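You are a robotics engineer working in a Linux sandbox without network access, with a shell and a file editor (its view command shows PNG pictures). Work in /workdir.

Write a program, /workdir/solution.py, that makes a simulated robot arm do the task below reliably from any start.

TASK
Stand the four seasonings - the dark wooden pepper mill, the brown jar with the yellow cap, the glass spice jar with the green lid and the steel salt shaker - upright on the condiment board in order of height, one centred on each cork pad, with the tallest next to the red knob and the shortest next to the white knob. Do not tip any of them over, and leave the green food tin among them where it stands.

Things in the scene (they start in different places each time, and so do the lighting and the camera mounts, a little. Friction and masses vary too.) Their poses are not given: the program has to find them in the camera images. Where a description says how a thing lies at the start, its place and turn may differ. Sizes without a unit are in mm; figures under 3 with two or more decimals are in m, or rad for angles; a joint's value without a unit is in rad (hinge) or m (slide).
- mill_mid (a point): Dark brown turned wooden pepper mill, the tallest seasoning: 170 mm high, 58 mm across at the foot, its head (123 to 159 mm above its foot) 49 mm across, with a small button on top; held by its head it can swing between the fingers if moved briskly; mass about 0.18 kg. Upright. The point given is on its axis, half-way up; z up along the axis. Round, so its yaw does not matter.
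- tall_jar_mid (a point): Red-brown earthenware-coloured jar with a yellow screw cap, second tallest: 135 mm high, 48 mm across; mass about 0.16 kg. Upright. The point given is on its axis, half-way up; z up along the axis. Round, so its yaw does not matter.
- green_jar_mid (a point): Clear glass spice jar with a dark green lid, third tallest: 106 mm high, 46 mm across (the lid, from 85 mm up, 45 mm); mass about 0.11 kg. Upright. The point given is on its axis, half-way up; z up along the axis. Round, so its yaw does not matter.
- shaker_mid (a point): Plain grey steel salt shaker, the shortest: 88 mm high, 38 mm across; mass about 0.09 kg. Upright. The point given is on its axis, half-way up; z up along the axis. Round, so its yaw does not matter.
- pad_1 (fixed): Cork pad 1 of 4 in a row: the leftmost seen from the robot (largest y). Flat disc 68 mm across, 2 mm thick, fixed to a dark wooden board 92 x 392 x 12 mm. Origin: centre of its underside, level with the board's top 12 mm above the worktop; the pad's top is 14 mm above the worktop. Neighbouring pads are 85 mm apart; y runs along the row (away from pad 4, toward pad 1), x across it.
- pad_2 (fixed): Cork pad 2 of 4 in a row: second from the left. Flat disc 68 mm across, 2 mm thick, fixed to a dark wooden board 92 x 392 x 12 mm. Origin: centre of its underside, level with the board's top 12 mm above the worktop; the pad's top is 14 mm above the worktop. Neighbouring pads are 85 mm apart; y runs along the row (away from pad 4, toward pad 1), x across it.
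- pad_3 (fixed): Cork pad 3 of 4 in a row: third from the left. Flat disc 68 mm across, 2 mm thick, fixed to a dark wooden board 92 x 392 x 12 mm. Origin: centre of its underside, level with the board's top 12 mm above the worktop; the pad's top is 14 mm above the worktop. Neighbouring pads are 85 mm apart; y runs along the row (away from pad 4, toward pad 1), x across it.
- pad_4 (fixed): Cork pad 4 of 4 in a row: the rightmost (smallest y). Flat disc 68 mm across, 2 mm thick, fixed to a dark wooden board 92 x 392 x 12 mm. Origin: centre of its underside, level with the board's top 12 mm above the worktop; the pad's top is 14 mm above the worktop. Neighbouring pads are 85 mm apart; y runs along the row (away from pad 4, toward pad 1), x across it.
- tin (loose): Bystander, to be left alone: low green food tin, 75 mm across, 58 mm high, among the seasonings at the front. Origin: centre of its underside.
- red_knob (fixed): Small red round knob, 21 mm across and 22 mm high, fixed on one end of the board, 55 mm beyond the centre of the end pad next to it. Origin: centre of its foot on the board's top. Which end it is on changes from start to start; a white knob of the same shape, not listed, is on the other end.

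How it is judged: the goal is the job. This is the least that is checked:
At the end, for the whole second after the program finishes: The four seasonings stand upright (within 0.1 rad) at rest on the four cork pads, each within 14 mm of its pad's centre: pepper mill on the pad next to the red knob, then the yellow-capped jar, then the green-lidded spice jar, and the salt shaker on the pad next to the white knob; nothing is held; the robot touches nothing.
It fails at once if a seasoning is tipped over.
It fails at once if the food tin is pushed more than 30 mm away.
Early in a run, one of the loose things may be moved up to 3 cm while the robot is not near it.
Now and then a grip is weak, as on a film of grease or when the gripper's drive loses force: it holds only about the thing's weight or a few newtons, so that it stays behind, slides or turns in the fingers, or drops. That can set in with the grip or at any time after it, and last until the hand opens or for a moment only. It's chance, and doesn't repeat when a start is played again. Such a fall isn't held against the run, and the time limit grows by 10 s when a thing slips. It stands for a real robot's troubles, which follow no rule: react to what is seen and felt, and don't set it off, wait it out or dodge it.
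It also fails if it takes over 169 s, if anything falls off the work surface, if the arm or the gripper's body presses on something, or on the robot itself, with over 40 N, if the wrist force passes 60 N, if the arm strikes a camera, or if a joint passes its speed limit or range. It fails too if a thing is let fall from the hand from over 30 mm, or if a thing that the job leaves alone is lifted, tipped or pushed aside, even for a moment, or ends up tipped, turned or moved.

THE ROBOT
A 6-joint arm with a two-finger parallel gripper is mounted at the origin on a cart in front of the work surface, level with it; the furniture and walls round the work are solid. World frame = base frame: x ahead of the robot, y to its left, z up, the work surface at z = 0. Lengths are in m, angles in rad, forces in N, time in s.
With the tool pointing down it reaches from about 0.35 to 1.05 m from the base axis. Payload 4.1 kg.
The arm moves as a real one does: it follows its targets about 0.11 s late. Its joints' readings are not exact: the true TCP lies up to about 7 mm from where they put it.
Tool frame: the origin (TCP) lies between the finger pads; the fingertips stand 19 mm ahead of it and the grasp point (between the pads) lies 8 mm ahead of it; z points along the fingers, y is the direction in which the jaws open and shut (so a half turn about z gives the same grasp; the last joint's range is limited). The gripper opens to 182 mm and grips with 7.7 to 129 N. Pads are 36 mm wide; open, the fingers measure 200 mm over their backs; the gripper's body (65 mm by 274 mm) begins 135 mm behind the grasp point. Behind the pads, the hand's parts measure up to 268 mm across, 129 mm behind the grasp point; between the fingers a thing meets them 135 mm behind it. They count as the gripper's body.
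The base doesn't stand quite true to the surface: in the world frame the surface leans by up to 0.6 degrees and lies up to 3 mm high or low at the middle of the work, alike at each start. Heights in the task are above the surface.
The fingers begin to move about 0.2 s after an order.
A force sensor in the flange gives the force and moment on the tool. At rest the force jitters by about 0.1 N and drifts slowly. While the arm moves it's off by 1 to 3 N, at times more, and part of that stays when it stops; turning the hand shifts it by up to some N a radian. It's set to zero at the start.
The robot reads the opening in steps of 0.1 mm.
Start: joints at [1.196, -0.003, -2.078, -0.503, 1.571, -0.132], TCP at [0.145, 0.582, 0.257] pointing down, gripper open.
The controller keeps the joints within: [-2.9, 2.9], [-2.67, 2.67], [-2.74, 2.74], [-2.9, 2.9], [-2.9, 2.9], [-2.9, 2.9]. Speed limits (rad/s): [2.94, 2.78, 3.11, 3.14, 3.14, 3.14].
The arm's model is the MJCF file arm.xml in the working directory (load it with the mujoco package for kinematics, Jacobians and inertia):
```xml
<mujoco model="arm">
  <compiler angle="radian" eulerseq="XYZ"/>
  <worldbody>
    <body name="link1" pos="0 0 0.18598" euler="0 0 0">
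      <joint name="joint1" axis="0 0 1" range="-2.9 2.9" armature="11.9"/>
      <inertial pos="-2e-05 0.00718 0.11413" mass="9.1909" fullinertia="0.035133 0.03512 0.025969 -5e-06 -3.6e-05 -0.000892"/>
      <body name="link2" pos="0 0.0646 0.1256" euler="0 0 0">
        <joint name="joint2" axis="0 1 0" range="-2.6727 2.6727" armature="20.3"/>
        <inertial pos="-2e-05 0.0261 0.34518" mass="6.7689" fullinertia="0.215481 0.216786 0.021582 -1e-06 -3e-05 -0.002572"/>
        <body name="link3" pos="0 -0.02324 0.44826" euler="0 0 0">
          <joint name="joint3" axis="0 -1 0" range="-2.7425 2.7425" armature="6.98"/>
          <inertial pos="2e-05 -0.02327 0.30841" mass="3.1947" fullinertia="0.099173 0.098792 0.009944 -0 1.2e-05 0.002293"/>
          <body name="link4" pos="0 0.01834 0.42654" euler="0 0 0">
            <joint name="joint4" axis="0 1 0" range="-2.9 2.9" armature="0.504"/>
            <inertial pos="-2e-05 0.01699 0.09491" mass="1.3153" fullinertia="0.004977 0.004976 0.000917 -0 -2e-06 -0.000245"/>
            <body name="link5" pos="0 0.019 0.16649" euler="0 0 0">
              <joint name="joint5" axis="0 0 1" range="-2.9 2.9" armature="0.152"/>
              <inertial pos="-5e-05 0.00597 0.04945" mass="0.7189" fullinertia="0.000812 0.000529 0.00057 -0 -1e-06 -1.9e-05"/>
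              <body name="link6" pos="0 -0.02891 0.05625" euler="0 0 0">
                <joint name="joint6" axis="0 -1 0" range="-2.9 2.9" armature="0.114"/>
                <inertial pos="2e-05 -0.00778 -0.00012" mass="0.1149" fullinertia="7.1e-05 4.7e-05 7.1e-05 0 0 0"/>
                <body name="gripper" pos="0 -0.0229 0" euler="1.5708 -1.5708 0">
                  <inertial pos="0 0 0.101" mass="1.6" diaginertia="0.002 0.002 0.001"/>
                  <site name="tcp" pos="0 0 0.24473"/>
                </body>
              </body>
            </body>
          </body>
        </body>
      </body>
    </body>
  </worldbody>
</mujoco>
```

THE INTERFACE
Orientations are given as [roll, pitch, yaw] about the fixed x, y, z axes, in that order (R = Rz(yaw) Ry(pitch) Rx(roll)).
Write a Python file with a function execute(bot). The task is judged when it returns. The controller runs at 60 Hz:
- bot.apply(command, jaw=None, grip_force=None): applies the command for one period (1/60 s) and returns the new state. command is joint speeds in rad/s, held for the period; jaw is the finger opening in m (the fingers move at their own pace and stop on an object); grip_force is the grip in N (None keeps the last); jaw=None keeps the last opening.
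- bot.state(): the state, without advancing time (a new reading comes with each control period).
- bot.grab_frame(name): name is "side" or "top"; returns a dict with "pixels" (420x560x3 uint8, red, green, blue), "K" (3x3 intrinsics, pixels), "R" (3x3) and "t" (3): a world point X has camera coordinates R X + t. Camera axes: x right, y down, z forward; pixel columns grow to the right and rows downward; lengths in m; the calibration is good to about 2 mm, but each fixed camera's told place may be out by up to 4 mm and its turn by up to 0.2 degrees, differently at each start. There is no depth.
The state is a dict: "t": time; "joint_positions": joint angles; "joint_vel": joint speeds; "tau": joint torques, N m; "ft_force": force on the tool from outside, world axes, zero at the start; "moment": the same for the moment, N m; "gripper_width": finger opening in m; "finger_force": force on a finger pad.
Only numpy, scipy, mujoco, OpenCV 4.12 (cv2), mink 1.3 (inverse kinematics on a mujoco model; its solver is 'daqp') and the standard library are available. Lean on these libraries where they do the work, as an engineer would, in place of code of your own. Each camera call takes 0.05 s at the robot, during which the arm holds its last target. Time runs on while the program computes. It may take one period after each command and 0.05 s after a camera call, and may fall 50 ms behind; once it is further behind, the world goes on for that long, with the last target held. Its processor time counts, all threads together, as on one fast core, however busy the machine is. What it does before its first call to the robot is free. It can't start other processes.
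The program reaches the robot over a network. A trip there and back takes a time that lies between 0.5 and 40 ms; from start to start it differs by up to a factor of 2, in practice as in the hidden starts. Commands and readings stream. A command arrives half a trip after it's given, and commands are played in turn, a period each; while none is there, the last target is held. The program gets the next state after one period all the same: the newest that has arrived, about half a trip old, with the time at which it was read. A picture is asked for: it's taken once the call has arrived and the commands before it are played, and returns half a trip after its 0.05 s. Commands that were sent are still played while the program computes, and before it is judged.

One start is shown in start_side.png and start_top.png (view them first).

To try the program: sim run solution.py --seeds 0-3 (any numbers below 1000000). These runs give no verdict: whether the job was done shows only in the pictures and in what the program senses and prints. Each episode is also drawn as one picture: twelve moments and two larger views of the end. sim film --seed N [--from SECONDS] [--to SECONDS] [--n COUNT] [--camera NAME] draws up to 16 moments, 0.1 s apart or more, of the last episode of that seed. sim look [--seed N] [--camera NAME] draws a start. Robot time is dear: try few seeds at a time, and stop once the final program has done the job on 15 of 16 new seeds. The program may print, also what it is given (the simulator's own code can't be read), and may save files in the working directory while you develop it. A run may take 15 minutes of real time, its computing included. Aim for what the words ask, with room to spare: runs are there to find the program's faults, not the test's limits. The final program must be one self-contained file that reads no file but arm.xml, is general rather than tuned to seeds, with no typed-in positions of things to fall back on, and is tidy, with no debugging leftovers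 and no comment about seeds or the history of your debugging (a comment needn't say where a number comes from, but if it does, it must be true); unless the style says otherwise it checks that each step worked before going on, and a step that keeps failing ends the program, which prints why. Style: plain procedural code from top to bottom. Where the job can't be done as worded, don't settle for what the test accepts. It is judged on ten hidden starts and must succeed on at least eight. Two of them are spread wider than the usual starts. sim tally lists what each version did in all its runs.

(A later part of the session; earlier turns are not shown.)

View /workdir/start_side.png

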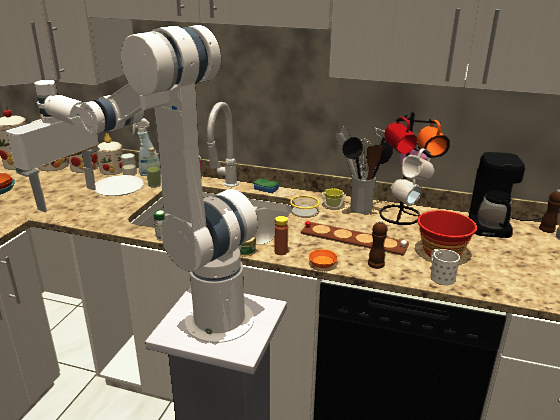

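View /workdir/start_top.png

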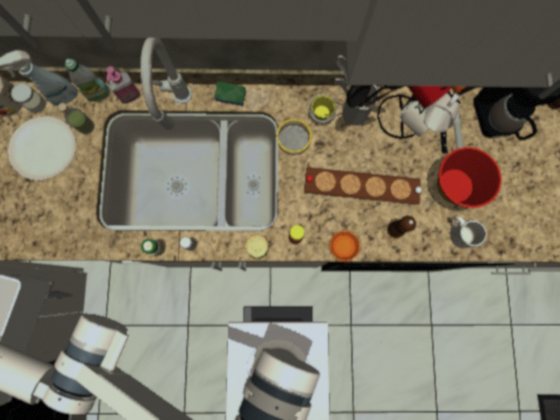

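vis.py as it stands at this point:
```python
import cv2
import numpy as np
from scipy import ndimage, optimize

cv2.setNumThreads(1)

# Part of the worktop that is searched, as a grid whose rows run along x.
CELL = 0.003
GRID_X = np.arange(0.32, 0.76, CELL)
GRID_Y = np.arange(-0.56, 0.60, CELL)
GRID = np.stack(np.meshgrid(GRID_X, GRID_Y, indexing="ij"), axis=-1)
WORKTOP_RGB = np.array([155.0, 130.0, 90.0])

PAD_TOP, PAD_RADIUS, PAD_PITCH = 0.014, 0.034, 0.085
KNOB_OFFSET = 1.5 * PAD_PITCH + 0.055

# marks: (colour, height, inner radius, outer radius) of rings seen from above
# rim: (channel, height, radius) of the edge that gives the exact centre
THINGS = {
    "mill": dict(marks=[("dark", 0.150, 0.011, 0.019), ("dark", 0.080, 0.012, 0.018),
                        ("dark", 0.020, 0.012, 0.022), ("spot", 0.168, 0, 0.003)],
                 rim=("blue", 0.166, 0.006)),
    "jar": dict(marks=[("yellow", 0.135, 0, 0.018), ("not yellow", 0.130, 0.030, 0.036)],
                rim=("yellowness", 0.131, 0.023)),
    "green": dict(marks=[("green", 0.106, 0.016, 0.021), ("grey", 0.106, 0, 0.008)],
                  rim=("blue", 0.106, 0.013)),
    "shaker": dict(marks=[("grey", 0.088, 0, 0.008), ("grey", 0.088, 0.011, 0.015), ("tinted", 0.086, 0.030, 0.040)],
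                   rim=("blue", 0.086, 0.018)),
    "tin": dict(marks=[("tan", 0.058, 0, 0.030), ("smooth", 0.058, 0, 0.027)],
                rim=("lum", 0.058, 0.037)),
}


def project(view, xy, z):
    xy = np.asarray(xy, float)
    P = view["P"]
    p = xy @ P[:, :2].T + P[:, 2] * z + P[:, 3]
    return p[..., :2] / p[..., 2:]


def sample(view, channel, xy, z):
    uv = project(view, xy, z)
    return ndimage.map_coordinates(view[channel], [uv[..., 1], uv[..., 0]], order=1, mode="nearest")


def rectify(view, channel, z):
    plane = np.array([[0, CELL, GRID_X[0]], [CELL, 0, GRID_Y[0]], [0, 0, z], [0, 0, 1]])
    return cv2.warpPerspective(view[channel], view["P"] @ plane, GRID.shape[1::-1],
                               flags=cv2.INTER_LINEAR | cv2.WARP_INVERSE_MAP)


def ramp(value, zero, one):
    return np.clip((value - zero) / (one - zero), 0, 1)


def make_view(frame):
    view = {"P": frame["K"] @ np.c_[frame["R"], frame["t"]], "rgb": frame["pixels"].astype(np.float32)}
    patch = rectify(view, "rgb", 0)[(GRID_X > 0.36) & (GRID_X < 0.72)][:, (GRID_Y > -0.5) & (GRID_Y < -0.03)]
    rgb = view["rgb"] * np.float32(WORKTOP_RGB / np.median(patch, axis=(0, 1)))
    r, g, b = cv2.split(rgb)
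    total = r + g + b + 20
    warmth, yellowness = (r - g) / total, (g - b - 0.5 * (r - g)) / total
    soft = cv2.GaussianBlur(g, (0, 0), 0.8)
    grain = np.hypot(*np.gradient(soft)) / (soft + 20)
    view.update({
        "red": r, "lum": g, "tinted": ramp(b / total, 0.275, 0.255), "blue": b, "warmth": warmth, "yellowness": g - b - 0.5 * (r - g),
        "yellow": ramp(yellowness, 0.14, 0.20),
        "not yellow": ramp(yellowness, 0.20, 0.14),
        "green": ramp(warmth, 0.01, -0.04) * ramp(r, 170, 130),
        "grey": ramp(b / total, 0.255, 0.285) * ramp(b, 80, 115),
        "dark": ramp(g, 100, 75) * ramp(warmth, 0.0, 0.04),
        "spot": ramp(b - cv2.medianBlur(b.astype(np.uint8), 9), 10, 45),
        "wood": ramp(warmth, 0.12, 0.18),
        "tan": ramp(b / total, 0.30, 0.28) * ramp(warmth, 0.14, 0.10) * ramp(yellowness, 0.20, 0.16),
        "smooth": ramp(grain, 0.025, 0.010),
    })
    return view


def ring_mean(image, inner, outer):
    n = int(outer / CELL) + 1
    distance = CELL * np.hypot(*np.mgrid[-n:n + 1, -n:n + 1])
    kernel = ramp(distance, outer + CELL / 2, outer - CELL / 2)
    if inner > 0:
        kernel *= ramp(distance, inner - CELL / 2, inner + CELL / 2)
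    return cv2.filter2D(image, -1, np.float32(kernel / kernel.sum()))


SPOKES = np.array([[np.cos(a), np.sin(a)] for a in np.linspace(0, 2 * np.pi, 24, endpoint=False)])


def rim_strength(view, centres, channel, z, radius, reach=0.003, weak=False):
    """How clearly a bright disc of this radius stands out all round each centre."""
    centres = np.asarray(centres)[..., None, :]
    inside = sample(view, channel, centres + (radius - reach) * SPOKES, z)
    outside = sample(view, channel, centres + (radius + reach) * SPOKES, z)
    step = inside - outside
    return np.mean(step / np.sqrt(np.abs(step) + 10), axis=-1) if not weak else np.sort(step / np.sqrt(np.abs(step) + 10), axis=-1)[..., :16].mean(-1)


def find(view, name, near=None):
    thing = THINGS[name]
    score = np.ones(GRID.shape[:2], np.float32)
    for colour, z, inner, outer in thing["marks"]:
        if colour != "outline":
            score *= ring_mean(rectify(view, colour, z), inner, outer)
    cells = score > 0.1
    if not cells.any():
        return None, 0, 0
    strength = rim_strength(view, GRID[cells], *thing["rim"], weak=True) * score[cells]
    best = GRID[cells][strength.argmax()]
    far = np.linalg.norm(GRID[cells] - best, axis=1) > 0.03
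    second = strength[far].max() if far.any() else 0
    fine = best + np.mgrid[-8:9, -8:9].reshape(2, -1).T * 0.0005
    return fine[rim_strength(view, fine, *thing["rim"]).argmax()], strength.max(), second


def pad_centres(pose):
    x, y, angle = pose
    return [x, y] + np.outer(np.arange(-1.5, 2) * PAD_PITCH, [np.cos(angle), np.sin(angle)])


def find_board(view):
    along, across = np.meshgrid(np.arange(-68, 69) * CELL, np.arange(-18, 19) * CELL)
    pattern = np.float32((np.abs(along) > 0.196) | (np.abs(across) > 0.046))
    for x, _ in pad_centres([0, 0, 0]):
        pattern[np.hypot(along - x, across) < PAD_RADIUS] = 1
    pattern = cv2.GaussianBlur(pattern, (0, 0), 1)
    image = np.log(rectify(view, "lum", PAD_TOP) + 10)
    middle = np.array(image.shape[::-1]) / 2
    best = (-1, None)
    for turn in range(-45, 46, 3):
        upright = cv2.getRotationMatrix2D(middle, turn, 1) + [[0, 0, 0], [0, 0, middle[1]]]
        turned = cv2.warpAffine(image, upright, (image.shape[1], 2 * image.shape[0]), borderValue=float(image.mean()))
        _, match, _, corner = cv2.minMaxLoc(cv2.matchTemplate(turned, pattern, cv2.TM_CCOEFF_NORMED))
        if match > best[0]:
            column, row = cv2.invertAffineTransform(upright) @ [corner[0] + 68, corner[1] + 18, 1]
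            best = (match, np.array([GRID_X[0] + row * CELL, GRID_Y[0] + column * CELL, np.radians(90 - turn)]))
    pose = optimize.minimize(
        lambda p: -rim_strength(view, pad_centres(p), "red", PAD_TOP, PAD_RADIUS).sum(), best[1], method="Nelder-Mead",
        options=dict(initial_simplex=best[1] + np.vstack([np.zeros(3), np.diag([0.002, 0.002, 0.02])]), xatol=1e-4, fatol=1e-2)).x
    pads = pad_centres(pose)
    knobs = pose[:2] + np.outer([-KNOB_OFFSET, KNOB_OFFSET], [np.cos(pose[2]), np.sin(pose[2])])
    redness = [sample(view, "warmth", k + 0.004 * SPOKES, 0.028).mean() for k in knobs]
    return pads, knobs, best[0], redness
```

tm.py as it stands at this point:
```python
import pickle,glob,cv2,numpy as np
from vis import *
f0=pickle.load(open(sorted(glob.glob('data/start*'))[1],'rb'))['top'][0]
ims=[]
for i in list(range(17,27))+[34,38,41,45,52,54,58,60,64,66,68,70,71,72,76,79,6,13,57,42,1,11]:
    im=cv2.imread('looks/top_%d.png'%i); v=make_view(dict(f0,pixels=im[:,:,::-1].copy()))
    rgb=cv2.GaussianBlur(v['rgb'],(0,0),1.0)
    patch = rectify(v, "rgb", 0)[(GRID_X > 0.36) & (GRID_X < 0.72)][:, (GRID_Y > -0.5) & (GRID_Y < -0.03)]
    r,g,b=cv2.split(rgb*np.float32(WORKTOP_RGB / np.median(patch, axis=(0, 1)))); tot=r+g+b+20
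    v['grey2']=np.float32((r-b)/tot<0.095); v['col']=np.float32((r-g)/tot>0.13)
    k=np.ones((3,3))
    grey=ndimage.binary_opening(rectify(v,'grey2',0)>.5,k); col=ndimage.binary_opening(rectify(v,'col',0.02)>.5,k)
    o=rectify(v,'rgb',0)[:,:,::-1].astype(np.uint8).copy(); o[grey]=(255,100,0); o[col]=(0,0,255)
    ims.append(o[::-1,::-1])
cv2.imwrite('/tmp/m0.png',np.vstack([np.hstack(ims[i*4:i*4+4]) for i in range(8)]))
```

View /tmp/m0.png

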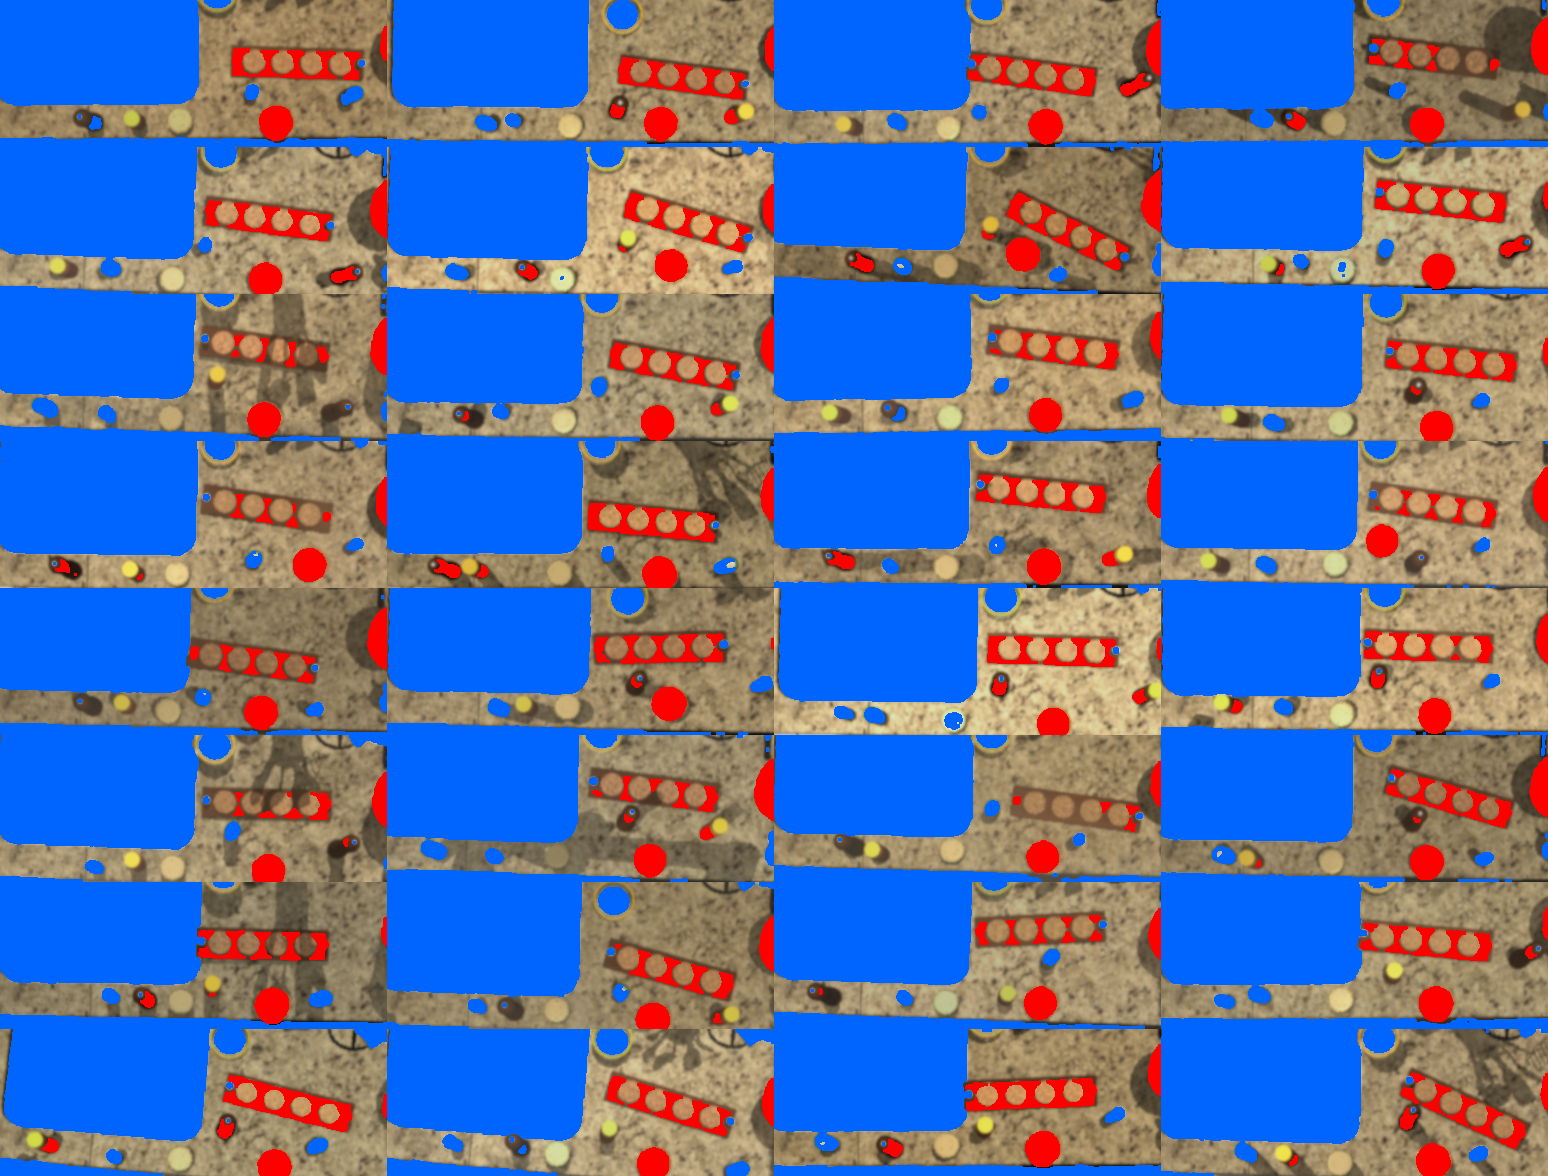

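```bash
cd /workdir; cat > solution.py <<'E'
"""Stand four seasonings on the condiment board, the tallest next to the red knob.

The top camera finds everything. Each seasoning is centred between the fingers by touch,
which also measures the offset between camera and arm, is carried low over the worktop,
set down by feel, and checked with the camera.

A hand pose is [x, y, z, yaw]: the grasp point, and the direction in which the jaws open.
Lengths are in m, angles in rad, forces in N, times in s.
"""
import cv2
import mink
import mujoco
import numpy as np
from scipy import ndimage, optimize
from skimage_free_marker import nothing

cv2.setNumThreads(1)

# ---------------------------------------------------------------- things

# grasp, width: the height at which it is held, and how wide it is there.
# marks: rings that are seen from above, as (colour, height, inner radius, outer radius).
# rim: the bright disc whose edge gives the exact centre, as (channel, height, radius).
THINGS = {
    "pepper mill": dict(
        height=0.170, radius=0.029, grasp=0.138, width=0.049, rim=("blue", 0.166, 0.006),
        marks=[("spot", 0.168, 0, 0.003), ("dark", 0.150, 0.011, 0.019),
               ("dark", 0.080, 0.012, 0.018), ("dark", 0.020, 0.012, 0.022)]),
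    "brown jar": dict(
        height=0.135, radius=0.024, grasp=0.090, width=0.048, rim=("yellowness", 0.131, 0.023),
        marks=[("yellow", 0.135, 0, 0.018), ("not yellow", 0.130, 0.030, 0.036)]),
    "spice jar": dict(
        height=0.106, radius=0.023, grasp=0.066, width=0.046, rim=("blue", 0.106, 0.013),
        marks=[("green", 0.106, 0.016, 0.021), ("grey", 0.106, 0, 0.008)]),
    "salt shaker": dict(
        height=0.088, radius=0.019, grasp=0.062, width=0.038, rim=("blue", 0.086, 0.018),
        marks=[("grey", 0.088, 0, 0.008), ("grey", 0.088, 0.011, 0.015), ("tinted", 0.086, 0.030, 0.040)]),
    "tin": dict(
        height=0.058, radius=0.0375, rim=("brightness", 0.058, 0.037),
        marks=[("tan", 0.058, 0, 0.030), ("smooth", 0.058, 0, 0.027)]),
}
SEASONINGS = list(THINGS)[:4]  # tallest first

BOARD_HALF = np.array([0.196, 0.046])
PAD_TOP, PAD_RADIUS, PAD_PITCH = 0.014, 0.034, 0.085
KNOB_TOP, KNOB_RADIUS, KNOB_OFFSET = 0.034, 0.0105, 1.5 * PAD_PITCH + 0.055
CENTRED = 0.007  # a seasoning further than this from its pad's centre is set down again
ATTEMPTS = 4

# ---------------------------------------------------------------- robot

DT = 1 / 60
GRASP_AHEAD, TIP_AHEAD = 0.008, 0.011  # TCP to grasp point, grasp point to fingertips
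FINGER_THICKNESS, FINGER_HALF_WIDTH = 0.009, 0.018
BODY_HALF, BODY_BEHIND = np.array([0.137, 0.0325]), 0.129
WRIST_HEIGHT, WRIST_RADIUS = 0.37, 0.045
GRIP = 30.0

REACH_X = 0.665  # the hand stays short of the wall cabinets and what stands under them
TRAVEL_Z = 0.215  # the fingertips clear the mill on the board
LOOK_POSE = np.array([0.26, 0.10, 0.26, -np.pi / 2])  # the whole worktop is in view
CARRY_GAP = 0.020  # under a carried seasoning
CLUTTER_HEIGHT = 0.05  # assumed for dishes that have to be crossed

MODEL = mujoco.MjModel.from_xml_path("arm.xml")
ARM = mink.Configuration(MODEL)
TCP_TASK = mink.FrameTask("tcp", "site", position_cost=1.0, orientation_cost=0.1)
LIMITS = [mink.ConfigurationLimit(MODEL, min_distance_from_limits=0.02),
          mink.VelocityLimit(MODEL, {f"joint{i}": 2.0 for i in range(1, 7)})]

hand = {}  # the last orders to the hand, and the recent readings
scene = {}  # what the camera has shown, and the offset from camera to arm

# ---------------------------------------------------------------- seeing

CELL = 0.003
GRID_X, GRID_Y = np.arange(0.32, 0.76, CELL), np.arange(-0.66, 0.60, CELL)
GRID = np.stack(np.meshgrid(GRID_X, GRID_Y, indexing="ij"), axis=-1)
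WORKTOP_RGB = np.array([155.0, 130.0, 90.0])
SPOKES = np.array([[np.cos(a), np.sin(a)] for a in np.linspace(0, 2 * np.pi, 24, endpoint=False)])


def ramp(value, zero, one):
    return np.clip((value - zero) / (one - zero), 0, 1)


def axes(angle):
    """Unit vectors along and across a direction, as rows."""
    return np.array([[np.cos(angle), np.sin(angle)], [-np.sin(angle), np.cos(angle)]])


def distance(a, b):
    return np.linalg.norm(np.subtract(a, b), axis=-1)


def box_distance(points, centre, angle, half_size):
    local = np.abs((points - centre) @ axes(angle).T)
    return np.linalg.norm(np.maximum(local - half_size, 0), axis=-1)


def project(view, xy, z):
    P = view["P"]
    p = xy @ P[:, :2].T + P[:, 2] * z + P[:, 3]
    return p[..., :2] / p[..., 2:]


def sample(view, channel, xy, z):
    uv = project(view, xy, z)
    return ndimage.map_coordinates(view[channel], [uv[..., 1], uv[..., 0]], order=1, mode="nearest")


def rectify(view, image, z):
    """The image on GRID, for things at height z."""
    plane = np.array([[0, CELL, GRID_X[0]], [CELL, 0, GRID_Y[0]], [0, 0, z], [0, 0, 1]])
    return cv2.warpPerspective(np.float32(image), view["P"] @ plane, GRID.shape[1::-1],
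                               flags=cv2.INTER_LINEAR | cv2.WARP_INVERSE_MAP)


def take_view(bot):
    """A top picture as colour maps, with the lighting evened out by the worktop's colour."""
    frame = bot.grab_frame("top")
    view = {"P": frame["K"] @ np.c_[frame["R"], frame["t"]]}
    if "gain" not in scene:
        beside_sink = (np.abs(GRID - [0.54, -0.26]) < [0.18, 0.24]).all(axis=-1)
        scene["gain"] = WORKTOP_RGB / np.median(rectify(view, frame["pixels"], 0)[beside_sink], axis=0)
    r, g, b = cv2.split(np.float32(frame["pixels"] * scene["gain"]))
    total = r + g + b + 20
    warmth, blueness, yellowness = (r - g) / total, b / total, g - b - 0.5 * (r - g)
    soft = cv2.GaussianBlur(g, (0, 0), 0.8)
    view.update({
        "red": r, "brightness": g, "blue": b, "warmth": warmth, "yellowness": yellowness,
        "saturation": (r - b) / total,
        "yellow": ramp(yellowness / total, 0.14, 0.20),
        "not yellow": ramp(yellowness / total, 0.20, 0.14),
        "green": ramp(warmth, 0.01, -0.04) * ramp(r, 170, 130),
        "grey": ramp(blueness, 0.255, 0.285) * ramp(b, 80, 115),
        "tinted": ramp(blueness, 0.275, 0.255),
        "dark": ramp(g, 100, 75) * ramp(warmth, 0.0, 0.04),
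        "spot": ramp(b - cv2.medianBlur(np.uint8(np.minimum(b, 255)), 9), 10, 45),
        "tan": ramp(blueness, 0.30, 0.28) * ramp(warmth, 0.14, 0.10) * ramp(yellowness / total, 0.20, 0.16),
        "smooth": ramp(np.hypot(*np.gradient(soft)) / (soft + 20), 0.025, 0.010),
    })
    return view


def ring_mean(image, inner, outer):
    n = int(outer / CELL) + 1
    radius = CELL * np.hypot(*np.mgrid[-n:n + 1, -n:n + 1])
    kernel = ramp(radius, outer + CELL / 2, outer - CELL / 2) * (radius >= inner - CELL / 4)
    return cv2.filter2D(image, -1, np.float32(kernel / kernel.sum()))


def rim_steps(view, centres, channel, z, radius):
    """How much brighter it is just inside a circle than just outside, along each spoke."""
    inside = sample(view, channel, centres[:, None] + (radius - 0.003) * SPOKES, z)
    outside = sample(view, channel, centres[:, None] + (radius + 0.003) * SPOKES, z)
    return (inside - outside) / np.sqrt(np.abs(inside - outside) + 10)


def pad_row(x, y, angle):
    return [x, y] + np.outer(np.arange(-1.5, 2) * PAD_PITCH, axes(angle)[0])


def find_board(view):
    """Note the board's pose, and its knobs and pads from the red end on."""
    along, across = np.meshgrid(np.arange(-68, 69) * CELL, np.arange(-18, 19) * CELL)
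    pattern = np.float32((np.abs(along) > BOARD_HALF[0]) | (np.abs(across) > BOARD_HALF[1]))
    for x, _ in pad_row(0, 0, 0):
        pattern[np.hypot(along - x, across) < PAD_RADIUS] = 1
    pattern = cv2.GaussianBlur(pattern, (0, 0), 1)
    image = np.log(rectify(view, view["brightness"], PAD_TOP) + 10)
    rows, columns = image.shape
    best, pose = 0.55, None
    for turn in range(-60, 61, 3):
        warp = cv2.getRotationMatrix2D((columns / 2, rows / 2), turn, 1) + [[0, 0, 0], [0, 0, rows / 2]]
        turned = cv2.warpAffine(image, warp, (columns, 2 * rows), borderValue=float(image.mean()))
        _, match, _, corner = cv2.minMaxLoc(cv2.matchTemplate(turned, pattern, cv2.TM_CCOEFF_NORMED))
        if match > best:
            column, row = cv2.invertAffineTransform(warp) @ np.r_[corner + np.array(pattern.shape[::-1]) // 2, 1]
            best, pose = match, np.array([GRID_X[0] + row * CELL, GRID_Y[0] + column * CELL, np.radians(90 - turn)])
    if pose is None:
        raise RuntimeError("the condiment board is not to be seen")
    simplex = pose + np.vstack([np.zeros(3), np.diag([0.002, 0.002, 0.02])])
    x, y, angle = optimize.minimize(
        lambda p: -rim_steps(view, pad_row(*p), "red", PAD_TOP, PAD_RADIUS).mean(), pose,
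        method="Nelder-Mead", options=dict(initial_simplex=simplex, xatol=1e-4, fatol=1e-2)).x
    knobs = [x, y] + np.outer([-KNOB_OFFSET, KNOB_OFFSET], axes(angle)[0])
    redness = sample(view, "warmth", knobs[:, None] + 0.004 * SPOKES, KNOB_TOP - 0.006).mean(axis=1)
    if abs(redness[0] - redness[1]) < 0.1:
        raise RuntimeError("the red knob cannot be told from the white one")
    order = 1 if redness[0] > redness[1] else -1
    scene.update(board=(np.array([x, y]), angle), knobs=knobs[::order],
                 pads=dict(zip(SEASONINGS, pad_row(x, y, angle)[::order])))


def board_distance(points):
    return box_distance(points, *scene["board"], BOARD_HALF)


def ground(xy):
    return PAD_TOP if board_distance(xy) == 0 else 0.0


def find_upright(view, name, region):
    """Where the thing stands upright within a region of GRID, or None."""
    channel, rim_z, rim_radius = THINGS[name]["rim"]
    on_board = board_distance(GRID) == 0
    best, found = 1.0, None
    for base, cells in ((0.0, region & ~on_board), (PAD_TOP, region & on_board & (name != "tin"))):
        if not cells.any():
            continue
        fit = np.prod([ring_mean(rectify(view, view[colour], base + z), inner, outer)
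                       for colour, z, inner, outer in THINGS[name]["marks"]], axis=0)
        cells = cells & (fit > 0.15)
        steps = rim_steps(view, GRID[cells], channel, base + rim_z, rim_radius)
        score = fit[cells] * np.sort(steps, axis=1)[:, :2 * len(SPOKES) // 3].mean(axis=1)
        # The white knob looks much like a shaker or like the mill's button.
        knob = project(view, scene["knobs"][1], KNOB_TOP - 0.006)
        score[distance(project(view, GRID[cells], base + rim_z), knob) < 3] *= 0.4
        if score.size and score.max() > best:
            best = score.max()
            fine = GRID[cells][score.argmax()] + np.mgrid[-8:9, -8:9].reshape(2, -1).T * 0.0005
            found = fine[rim_steps(view, fine, channel, base + rim_z, rim_radius).mean(axis=1).argmax()]
    return found


def map_worktop(view):
    """Note where there is no worktop (sink, floor), and where unlisted dishes stand."""
    known = np.zeros(view["red"].shape, np.uint8)
    outlines = [[project(view, xy + (THINGS[name]["radius"] + 0.008) * SPOKES, ground(xy) + z)
                 for z in (0, THINGS[name]["height"])] for name, xy in scene["places"].items()]
    centre, angle = scene["board"]
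    corners = centre + np.array([[1, 1], [1, -1], [-1, -1], [-1, 1]]) * (BOARD_HALF + 0.008) @ axes(angle)
    outlines.append([project(view, corners, z) for z in (0, PAD_TOP)])
    for outline in outlines:
        cv2.fillConvexPoly(known, cv2.convexHull(np.int32(np.vstack(outline).round())), 1)
    grey = cv2.GaussianBlur(view["saturation"], (0, 0), 1) < 0.095
    coloured = cv2.GaussianBlur(view["warmth"], (0, 0), 1) > 0.13
    labels, _ = ndimage.label(ndimage.binary_opening(grey & (known == 0), iterations=2))
    void = (labels > 0) & (np.bincount(labels.ravel())[labels] > 2500)
    clutter = ndimage.binary_opening((grey | coloured) & ~void & (known == 0), iterations=3)
    # The heights of the dishes are not known, so they are entered at several.
    clutter = np.max([rectify(view, clutter, z) for z in (0, 0.06, 0.12)], axis=0) > 0.5
    scene["void"] = ndimage.distance_transform_edt(rectify(view, void, 0) < 0.5) * CELL
    scene["clutter"] = ndimage.distance_transform_edt(~clutter) * CELL


def survey(bot):
    """Draw the hand back and find all loose things."""
    travel(bot, LOOK_POSE)
    view = take_view(bot)
    places = {}
    for name in THINGS:
        region = np.abs(GRID[..., 1]) < 0.55
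        for xy in places.values():
            region &= distance(GRID, xy) > 0.035
        xy = find_upright(view, name, region)
        if xy is None:
            raise RuntimeError(f"the {name} is not to be seen standing on the worktop")
        places[name] = xy
    scene["places"] = places
    map_worktop(view)


# ---------------------------------------------------------------- planning

def grid_value(image, points):
    cells = (np.reshape(points, (-1, 2)) - GRID[0, 0]) / CELL
    return ndimage.map_coordinates(image, cells.T, order=1, mode="nearest").reshape(np.shape(points)[:-1])


def obstacles(name):
    """(centre, radius, top) of each listed thing other than the named one."""
    others = [(xy, THINGS[n]["radius"], ground(xy) + THINGS[n]["height"])
              for n, xy in scene["places"].items() if n != name]
    return others + [(xy, KNOB_RADIUS, KNOB_TOP) for xy in scene["knobs"]]


def hand_room(name, xy, yaw, gap):
    """The least room round a hand that is open by gap on each side of a seasoning at xy."""
    z = ground(xy) + THINGS[name]["grasp"]
    half = np.array([THINGS[name]["width"] / 2 + gap + FINGER_THICKNESS, FINGER_HALF_WIDTH])
    backs = xy + np.array([[side, across] for side in (-1, 1) for across in (-1, 0, 1)]) * half @ axes(yaw)
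    room = [gap, grid_value(scene["clutter"], backs).min() + 0.005,
            REACH_X + 0.04 - xy[0] - BODY_HALF @ np.abs(axes(yaw)[:, 0])]
    for centre, radius, top in obstacles(name):
        room.append(max(box_distance(centre, xy, yaw, half) - radius, z - TIP_AHEAD - top))
        room.append(max(box_distance(centre, xy, yaw, BODY_HALF) - radius, z + BODY_BEHIND - top))
    return min(room)


def choose_hand(name, xy, preferred_yaw, gaps):
    """The yaw and finger gap that leave most room, with a leaning towards the preferred yaw."""
    options = [(yaw, gap) for yaw in np.radians(np.arange(-190, -9, 10)) for gap in gaps]
    return max(options, key=lambda o: hand_room(name, xy, *o) - 0.003 * abs(o[0] - preferred_yaw))


def foot_height(name, points):
    """How high the foot of a carried seasoning has to be at these points, and a cost for coming near things."""
    thing = THINGS[name]
    swept = np.hypot(thing["width"] / 2 + FINGER_THICKNESS, FINGER_HALF_WIDTH)
    gaps = [(board_distance(points) - thing["radius"], PAD_TOP, 0),
            (grid_value(scene["clutter"], points) - thing["radius"], CLUTTER_HEIGHT, 1)]
    for centre, radius, top in obstacles(name):
        reach = swept if top > thing["grasp"] - TIP_AHEAD else thing["radius"]
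        gaps.append((distance(points, centre) - radius - reach, top, 1))
    height = np.max([top * (gap < 0.012) for gap, top, _ in gaps], axis=0) + CARRY_GAP
    nearness = sum(weight * top * ramp(gap, 0.04, 0.0) for gap, top, weight in gaps)
    return height, nearness


def plan_carry(name, start, goal):
    """A low route (x, y, foot height) that goes round things and keeps worktop underneath."""
    nodes = GRID[::2, ::2]
    height, nearness = foot_height(name, nodes)
    cost = (1 + 60 * (height - CARRY_GAP) + 60 * nearness + 15 * ramp(grid_value(scene["void"], nodes), 0.05, 0)
            + 100 * (nodes[..., 0] > goal[0] + 0.02) * (nodes[..., 0] > start[0] + 0.02)).ravel()
    nodes = nodes.reshape(-1, 2)
    a, b = spatial.KDTree(nodes).query_pairs(2.3 * 2 * CELL, output_type="ndarray").T
    graph = sparse.csr_matrix((distance(nodes[a], nodes[b]) * (cost[a] + cost[b]), (a, b)), shape=(len(nodes),) * 2)
    first, node = distance(nodes, start).argmin(), distance(nodes, goal).argmin()
    _, previous = sparse.csgraph.dijkstra(graph, directed=False, indices=first, return_predecessors=True)
    route = [goal]
    while node != first and previous[node] != first:
        node = previous[node]
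        route.append(nodes[node])
    route = resample(np.array([start] + route[::-1]), 0.003)
    height, _ = foot_height(name, route)
    run = np.arange(len(route)) * 0.003
    sloped = height - np.maximum(np.abs(run[:, None] - run) - 0.01, 0)
    return np.c_[route, sloped.max(axis=1)]


# ---------------------------------------------------------------- moving

def resample(points, spacing, scale=1.0):
    run = np.r_[0, np.cumsum(np.linalg.norm(np.diff(points, axis=0) * scale, axis=1) + 1e-9)]
    at = np.linspace(0, run[-1], int(run[-1] / spacing) + 2)
    return np.column_stack([np.interp(at, run, column) for column in points.T])


def step(bot, pose):
    """Send one period's command towards a pose. Far out and high up, the wrist leans back from the cabinets."""
    x, y, z, yaw = pose
    lean = max(x + WRIST_RADIUS - REACH_X, 0) / WRIST_HEIGHT * ramp(z, 0.175, 0.195)
    turn = mink.SO3.from_y_radians(-lean) @ mink.SO3.from_rpy_radians(np.pi, 0, yaw + np.pi / 2)
    tcp = np.array([x, y, z]) - turn.apply(np.array([0, 0, GRASP_AHEAD]))
    TCP_TASK.set_target(mink.SE3.from_rotation_and_translation(turn, tcp))
    speeds = mink.solve_ik(ARM, [TCP_TASK], DT, "daqp", damping=1e-6, limits=LIMITS)
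    ARM.integrate_inplace(speeds, DT)
    hand["pose"] = np.array(pose, float)
    state = bot.apply(speeds, jaw=hand["jaw"], grip_force=GRIP)
    hand["recent"].append(dict(state, pose=hand["pose"]))
    return state


def recent(key, periods):
    return np.mean([state[key] for state in hand["recent"][-periods:]], axis=0)


def hold(bot, seconds):
    for _ in range(round(seconds / DT)):
        step(bot, hand["pose"])


def follow(bot, poses, speed, blend=0.5, alarm=None):
    """Move smoothly through poses. Returns False if the alarm stopped the move."""
    path = resample(np.vstack([hand["pose"], poses]), speed * DT, scale=[1, 1, 1, speed / 1.2])
    window = np.hanning(round(blend / DT))
    path = np.pad(path, ((len(window) // 2, len(window) // 2), (0, 0)), mode="edge")
    for pose in ndimage.convolve1d(path, window / window.sum(), axis=0, mode="nearest"):
        state = step(bot, pose)
        if alarm and alarm(state):
            return False
    return True


def bumped(state):
    return distance(state["ft_force"], hand["recent"][-15:][0]["ft_force"]) > 9


def back_off(bot):
    """Undo the last moments of a move that ran into something."""
    for state in hand["recent"][:-25:-3]:
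        step(bot, state["pose"])
    hold(bot, 0.3)


def move(bot, poses, speed, blend=0.5):
    if not follow(bot, poses, speed, blend, bumped):
        back_off(bot)
        raise RuntimeError("the hand ran into something")


def travel(bot, pose):
    """Take the empty hand to a pose above everything on the worktop."""
    x, y, z, yaw = hand["pose"]
    if z < TRAVEL_Z - 0.001:
        move(bot, [x, y, TRAVEL_Z, yaw], 0.15)
    move(bot, pose, 0.35, blend=0.7)
    hold(bot, 0.2)


def set_jaw(bot, width):
    hand["jaw"] = width
    for _ in range(round(2.0 / DT)):
        if abs(step(bot, hand["pose"])["gripper_width"] - width) < 0.002:
            return
    raise RuntimeError("the fingers do not open")


# ---------------------------------------------------------------- handling

def arm_pose(xy, z, yaw):
    """The pose that puts the grasp point where the camera sees xy."""
    return np.r_[xy + scene["offset"], z, yaw]


def learn_offset(direction, error):
    """Kalman update of the camera-to-arm offset from its error, measured along a direction."""
    spread = scene["offset spread"] + 0.002 ** 2 * np.eye(2)
    gain = spread @ direction / (direction @ spread @ direction + 0.001 ** 2)
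    scene["offset"] = scene["offset"] + gain * error
    scene["offset spread"] = spread - np.outer(gain, direction @ spread)


def feel_offset(bot, name):
    """Close the fingers slowly until one touches. Returns how far off centre the seasoning is along the jaws."""
    along, across = axes(hand["pose"][3])
    width = THINGS[name]["width"]
    hold(bot, 0.35)
    rest = recent("moment", 10)
    while hand["jaw"] > width - 0.012:
        hand["jaw"] -= 0.025 * DT
        state = step(bot, hand["pose"])
        push = -(recent("moment", 2) - rest)[:2] @ across
        if abs(push) > 0.035 or state["finger_force"] > 1.5:
            error = np.sign(push) * max(state["gripper_width"] - width, 0) / 2
            hand["jaw"] = state["gripper_width"] + 0.002
            learn_offset(along, error)
            print(f"DBG t={state['t']:.1f} touch {name} w={state['gripper_width']:.4f} push={push:.3f} ff={state['finger_force']:.2f} err={error*1e3:.1f} offset={scene['offset']*1e3}")
            return error * along
    return None


def look_closely(bot, name):
    """Find a seasoning and its neighbours once more from just beside it, in case they were moved."""
    xy = scene["places"][name]
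    swing = np.copysign(0.14 / np.hypot(*xy), xy[1])
    beside = xy @ axes(swing)
    travel(bot, np.r_[beside, TRAVEL_Z, np.arctan2(beside[1], beside[0]) - np.pi / 2 * 1.0])
    seen = find_upright(take_view(bot), name, distance(GRID, xy) < 0.05)
    print("DBG close look", name, None if seen is None else (seen - xy) * 1e3)
    if seen is not None and distance(seen, xy) > 0.004:
        scene["places"][name] = seen


def pick(bot, name, place_yaw):
    """Grip a seasoning at its centre. Returns whether it is between the fingers."""
    thing = THINGS[name]
    if not ground(scene["places"][name]):
        look_closely(bot, name)
    xy = scene["places"][name]
    z = ground(xy) + thing["grasp"]
    yaw, gap = choose_hand(name, xy, place_yaw, (0.008, 0.012, 0.016, 0.020, 0.024))
    print(f"DBG pick {name} {xy} yaw {np.degrees(yaw):.0f} gap {gap} room {hand_room(name, xy, yaw, gap):.3f}")
    # While the offset across the jaws is unknown, it is first felt with the hand turned, room permitting.
    across = axes(yaw)[1]
    crosswise = yaw + (np.pi / 2 if yaw < -np.pi / 2 else -np.pi / 2)
    yaws = [yaw]
    if (across @ scene["offset spread"] @ across > 0.005 ** 2
            and min(hand_room(name, xy, a, gap) for a in np.linspace(yaw, crosswise, 7)) > 0.014):
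        yaws = [crosswise, yaw]
    hand["jaw"] = thing["width"] + 2 * gap
    travel(bot, arm_pose(xy, TRAVEL_Z, yaws[0]))
    set_jaw(bot, thing["width"] + 2 * gap)
    if not follow(bot, arm_pose(xy, z, yaws[0]), 0.09, alarm=bumped):
        back_off(bot)
        return False
    for turn in yaws:
        if turn != hand["pose"][3]:
            set_jaw(bot, thing["width"] + 2 * gap)
            move(bot, np.r_[hand["pose"][:3], turn], 0.1)
        shift = feel_offset(bot, name)
        if shift is None:
            set_jaw(bot, thing["width"] + 2 * gap)
            return False
        move(bot, hand["pose"] + np.r_[shift, 0, 0], 0.05, blend=0.25)
    while hand["jaw"] > thing["width"] - 0.012:
        hand["jaw"] -= 0.04 * DT
        step(bot, hand["pose"])
    hand["jaw"] = 0.0
    hold(bot, 0.4)
    print(f"DBG gripped w={recent('gripper_width', 3):.4f} ff={recent('finger_force', 3):.1f}")
    if abs(recent("gripper_width", 3) - thing["width"]) > 0.006:
        set_jaw(bot, thing["width"] + 2 * gap)
        return False
    return True


def set_down(bot, lowest):
    """Lower the hand until the seasoning stands, but no further than lowest."""
    hold(bot, 0.3)
    rest = recent("ft_force", 8)[2]
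    touched = not follow(bot, np.r_[hand["pose"][:2], lowest, hand["pose"][3]], 0.015, blend=0.3,
                         alarm=lambda state: recent("ft_force", 2)[2] - rest > 3.5)
    if touched:
        follow(bot, hand["pose"] + [0, 0, 0.0015, 0], 0.05, blend=0.1)
    hold(bot, 0.25)
    print(f"DBG down touched={touched} z-lowest={(hand['pose'][2]-lowest)*1e3:.1f} dF={recent('ft_force', 5)[2]-rest:.1f}")
    return touched


def transfer(bot, name):
    """One attempt at taking a seasoning to its pad."""
    thing, pad = THINGS[name], scene["pads"][name]
    place_yaw, place_gap = choose_hand(name, pad, np.radians(-110), (0.008, 0.012))
    if not pick(bot, name, place_yaw):
        print(f"The {name} was not gripped.")
        return
    width = recent("gripper_width", 3)
    route = plan_carry(name, scene["places"][name], pad)
    yaws = np.interp(np.linspace(0, 1, len(route)), [0, 0.5], [hand["pose"][3], place_yaw])
    poses = np.c_[route + np.r_[scene["offset"], thing["grasp"]], yaws]
    print(f"DBG t={recent('t', 1):.1f} carry yaw {np.degrees(place_yaw):.0f} gap {place_gap} maxh {route[:, 2].max():.3f} len {len(route) * 0.003:.2f}")

    def slipping(state):
        return abs(state["gripper_width"] - width) > 0.003 or state["finger_force"] < GRIP / 2 or bumped(state)

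    if not (follow(bot, np.r_[hand["pose"][:2], poses[0, 2], hand["pose"][3]], 0.06, 0.4, slipping)
            and follow(bot, poses, 0.14, 0.6, slipping)):
        print(f"The {name} slipped.", recent('t', 1))
        hold(bot, 1)
    set_down(bot, ground(hand["pose"][:2]) + thing["grasp"] - 0.014)
    set_jaw(bot, thing["width"] + 2 * place_gap)


def execute(bot):
    state = bot.state()
    ARM.update(state["joint_positions"])
    tool = ARM.get_transform_frame_to_world("tcp", "site").as_matrix()
    pose = np.r_[tool[:3, 3] + GRASP_AHEAD * tool[:3, 2], np.arctan2(tool[1, 1], tool[0, 1])]
    hand.update(pose=pose, jaw=0.09, recent=[dict(state, pose=pose)])
    scene.clear()
    scene.update({"offset": np.zeros(2), "offset spread": 0.007 ** 2 * np.eye(2)})
    attempts = dict.fromkeys(SEASONINGS, 0)
    try:
        find_board(take_view(bot))
        while True:
            survey(bot)
            errors = {name: distance(scene["places"][name], scene["pads"][name]) for name in SEASONINGS}
            print(f"DBG t={recent('t', 1):.1f}", {n: ((scene["places"][n] - scene["pads"][n]) * 1e3).round(1) for n in SEASONINGS}, scene["places"]["tin"])
            pending = [name for name in SEASONINGS if errors[name] > CENTRED]
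            if not pending:
                break
            name = min(pending, key=lambda n: board_distance(scene["places"][n]))
            if attempts[name] == ATTEMPTS:
                raise RuntimeError(f"the {name} is still off its pad after {ATTEMPTS} attempts")
            attempts[name] += 1
            transfer(bot, name)
        print("Done:", ", ".join(f"{name} {1000 * errors[name]:.0f} mm off centre" for name in SEASONINGS))
    except RuntimeError as reason:
        print("Stopped:", reason)
E
sed -i '/skimage_free_marker/d; s/^from scipy import ndimage, optimize/from scipy import ndimage, optimize, sparse, spatial/' solution.py
cat > off.py <<'E'
# offline: perception + planning on the look pictures
import pickle,glob,cv2,numpy as np,time,sys
import solution as S
f0=pickle.load(open(sorted(glob.glob('data/start*'))[1],'rb'))['top'][0]
class B:
    def grab_frame(s,n): return s.f
S.travel=lambda *a:None
ims=[];rooms=[]
for i in range(80):
    b=B(); b.f=dict(f0,pixels=cv2.imread('looks/top_%d.png'%i)[:,:,::-1].copy()); S.scene.clear()
    t=time.time(); v=S.take_view(b); S.find_board(v); t1=time.time(); S.survey(b); t2=time.time()
    o=S.rectify(v,b.f['pixels'],0)[:,:,::-1].astype(np.uint8).copy(); o[S.scene['clutter']==0]=(255,0,255); o[S.scene['void']==0]//=2
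    px=lambda p:tuple(np.int32(((p-S.GRID[0,0])/S.CELL)[::-1].round()).tolist())
    for n in sorted(S.SEASONINGS,key=lambda n:S.board_distance(S.scene['places'][n])):
        t3=time.time();xy=S.scene['places'][n];pad=S.scene['pads'][n]
        py,pg=S.choose_hand(n,pad,np.radians(-110),(.008,.012)); y,g=S.choose_hand(n,xy,py,(0.008, 0.012, 0.016, 0.020, 0.024));t4=time.time()
        r=S.plan_carry(n,xy,pad); t5=time.time()
        rooms.append((i,S.hand_room(n,xy,y,g),S.hand_room(n,pad,py,pg),r[:,2].max(),np.degrees(py)))
        for p in r: cv2.circle(o,px(p[:2]),0,(0,255,0) if p[2]<.04 else (0,255,255) if p[2]<.08 else (0,0,255),-1)
        for c,a,gg in((xy,y,g),(pad,py,pg)):
            u=S.axes(a)[0]*(gg+.033); cv2.line(o,px(c-u),px(c+u),(255,0,0),1)
        S.scene['places'][n]=pad
    ims.append(o[::-1,::-1])
print(t1-t,t2-t1,t4-t3,t5-t4); R=np.array(rooms); np.set_printoptions(precision=3,suppress=True)
for k in(1,2): print(R[np.argsort(R[:,k])[:6]])
print(R[R[:,3]>.08])
cv2.imwrite('/tmp/m0.png',np.vstack([np.hstack(ims[16+i*4:16+i*4+4]) for i in range(10)]))
E
python off.py
```

View /tmp/m0.png

```text
0.10298967361450195 0.22742986679077148 0.02057170867919922 0.02230048179626465
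[[  60.       0.019    0.012    0.034 -110.   ]
 [  64.       0.023    0.012    0.034 -130.   ]
 [  48.       0.023    0.012    0.034 -110.   ]
 [  29.       0.023    0.012    0.07  -110.   ]
 [  60.       0.023    0.012    0.034 -110.   ]
 [  17.       0.024    0.012    0.034 -110.   ]]
[[  69.       0.024    0.01     0.078 -120.   ]
 [  31.       0.024    0.01     0.078 -120.   ]
 [  57.       0.024    0.011    0.078 -110.   ]
 [  11.       0.024    0.011    0.078 -110.   ]
 [  77.       0.024    0.011    0.034 -100.   ]
 [  10.       0.024    0.011    0.034 -110.   ]]
[]
```

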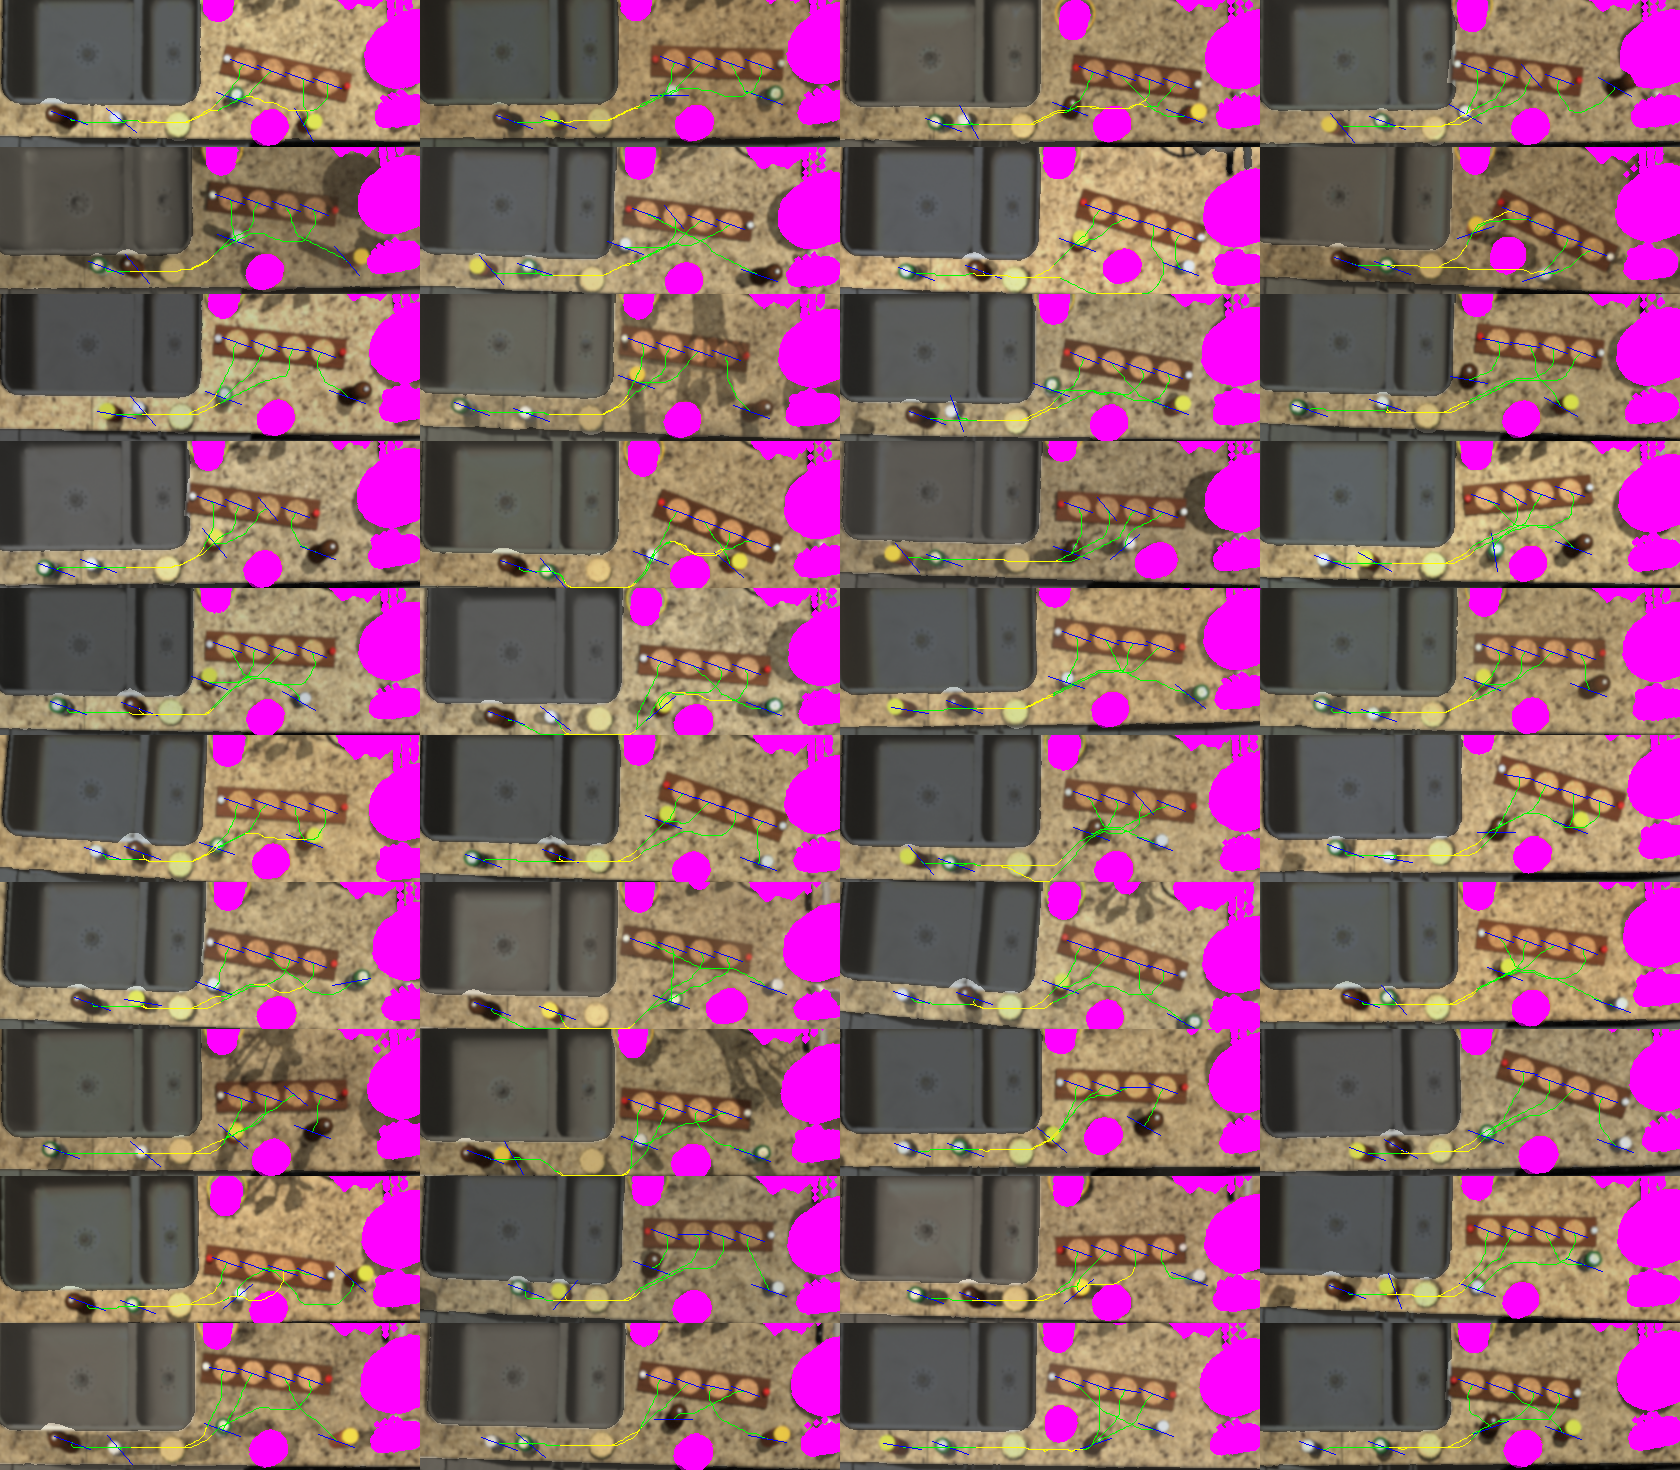

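```bash
cd /workdir; sed -i 's/np.arange(0.32, 0.76, CELL)/np.arange(0.29, 0.76, CELL)/; s/+ 15 \* ramp(grid_value(scene\["void"\], nodes), 0.05, 0)/+ 30 * ramp(grid_value(scene["void"], nodes), 0.045, 0)/; s/- np.pi \/ 2 \* 1.0\]/- np.pi]/' solution.py
cat > r.sh <<'E'
cat solution.py logw.py > dev.py; sim run dev.py --seeds $1
E
sh r.sh 2-3
```

```text
seed 2: ran (29.17 s, 0.45 s of it while the program computed)
  peaks (forces smoothed over 0.04 s; joint_speed as a share of its limit): {'wrist_N': 18.01, 'joint_speed': 0.38}
  printed:
    DBG t=2.9 {'pepper mill': array([-182.3,  113.5]), 'brown jar': array([-159.4,  579. ]), 'spice jar': array([-128. ,  784.4]), 'salt shaker': array([-116.6,   41.3])} [0.399  0.0375]
    DBG close look salt shaker [0. 0.]
    DBG pick salt shaker [ 0.398 -0.402] yaw -110 gap 0.024 room 0.024
    DBG t=16.2 touch salt shaker w=0.0449 push=-0.059 ff=0.07 err=-3.5 offset=[-3.1948157   1.16281782]
    DBG t=21.1 touch salt shaker w=0.0440 push=-0.067 ff=0.21 err=-3.0 offset=[-2.18106799  3.94806675]
    DBG gripped w=0.0372 ff=30.0
    DBG t=22.3 carry yaw -110 gap 0.012 maxh 0.034 len 0.13
    DBG down touched=True z-lowest=12.8 dF=17.9
    Stopped: the hand ran into something
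    log data/run_5_2331.pkl
seed 3: ran (27.82 s, 0.45 s of it while the program computed)
  peaks (forces smoothed over 0.04 s; joint_speed as a share of its limit): {'wrist_N': 10.97, 'joint_speed': 0.38}
  printed:
    DBG t=2.9 {'pepper mill': array([-190.5,   -2.9]), 'brown jar': array([-200.5, -193. ]), 'spice jar': array([-236.9,  530.9]), 'salt shaker': array([-226.3,  545.3])} [0.396 0.06 ]
    DBG close look pepper mill [-20.   0.]
    DBG pick pepper mill [ 0.422  -0.0845] yaw -100 gap 0.024 room 0.024
    DBG t=14.2 touch pepper mill w=0.0576 push=-0.107 ff=0.23 err=-4.3 offset=[-4.15625346  0.73285962]
    DBG t=18.8 touch pepper mill w=0.0617 push=-0.035 ff=0.17 err=-6.3 offset=[-3.07294032  6.87663373]
    DBG gripped w=0.0474 ff=30.0
    DBG t=20.3 carry yaw -100 gap 0.012 maxh 0.034 len 0.22
    DBG down touched=True z-lowest=12.0 dF=13.4
    Stopped: the hand ran into something
    log data/run_6_2332.pkl
seed 2 drawn, picture: /workdir/pics/film_7_2.png
seed 3 drawn, picture: /workdir/pics/film_7_3.png
2 run
```

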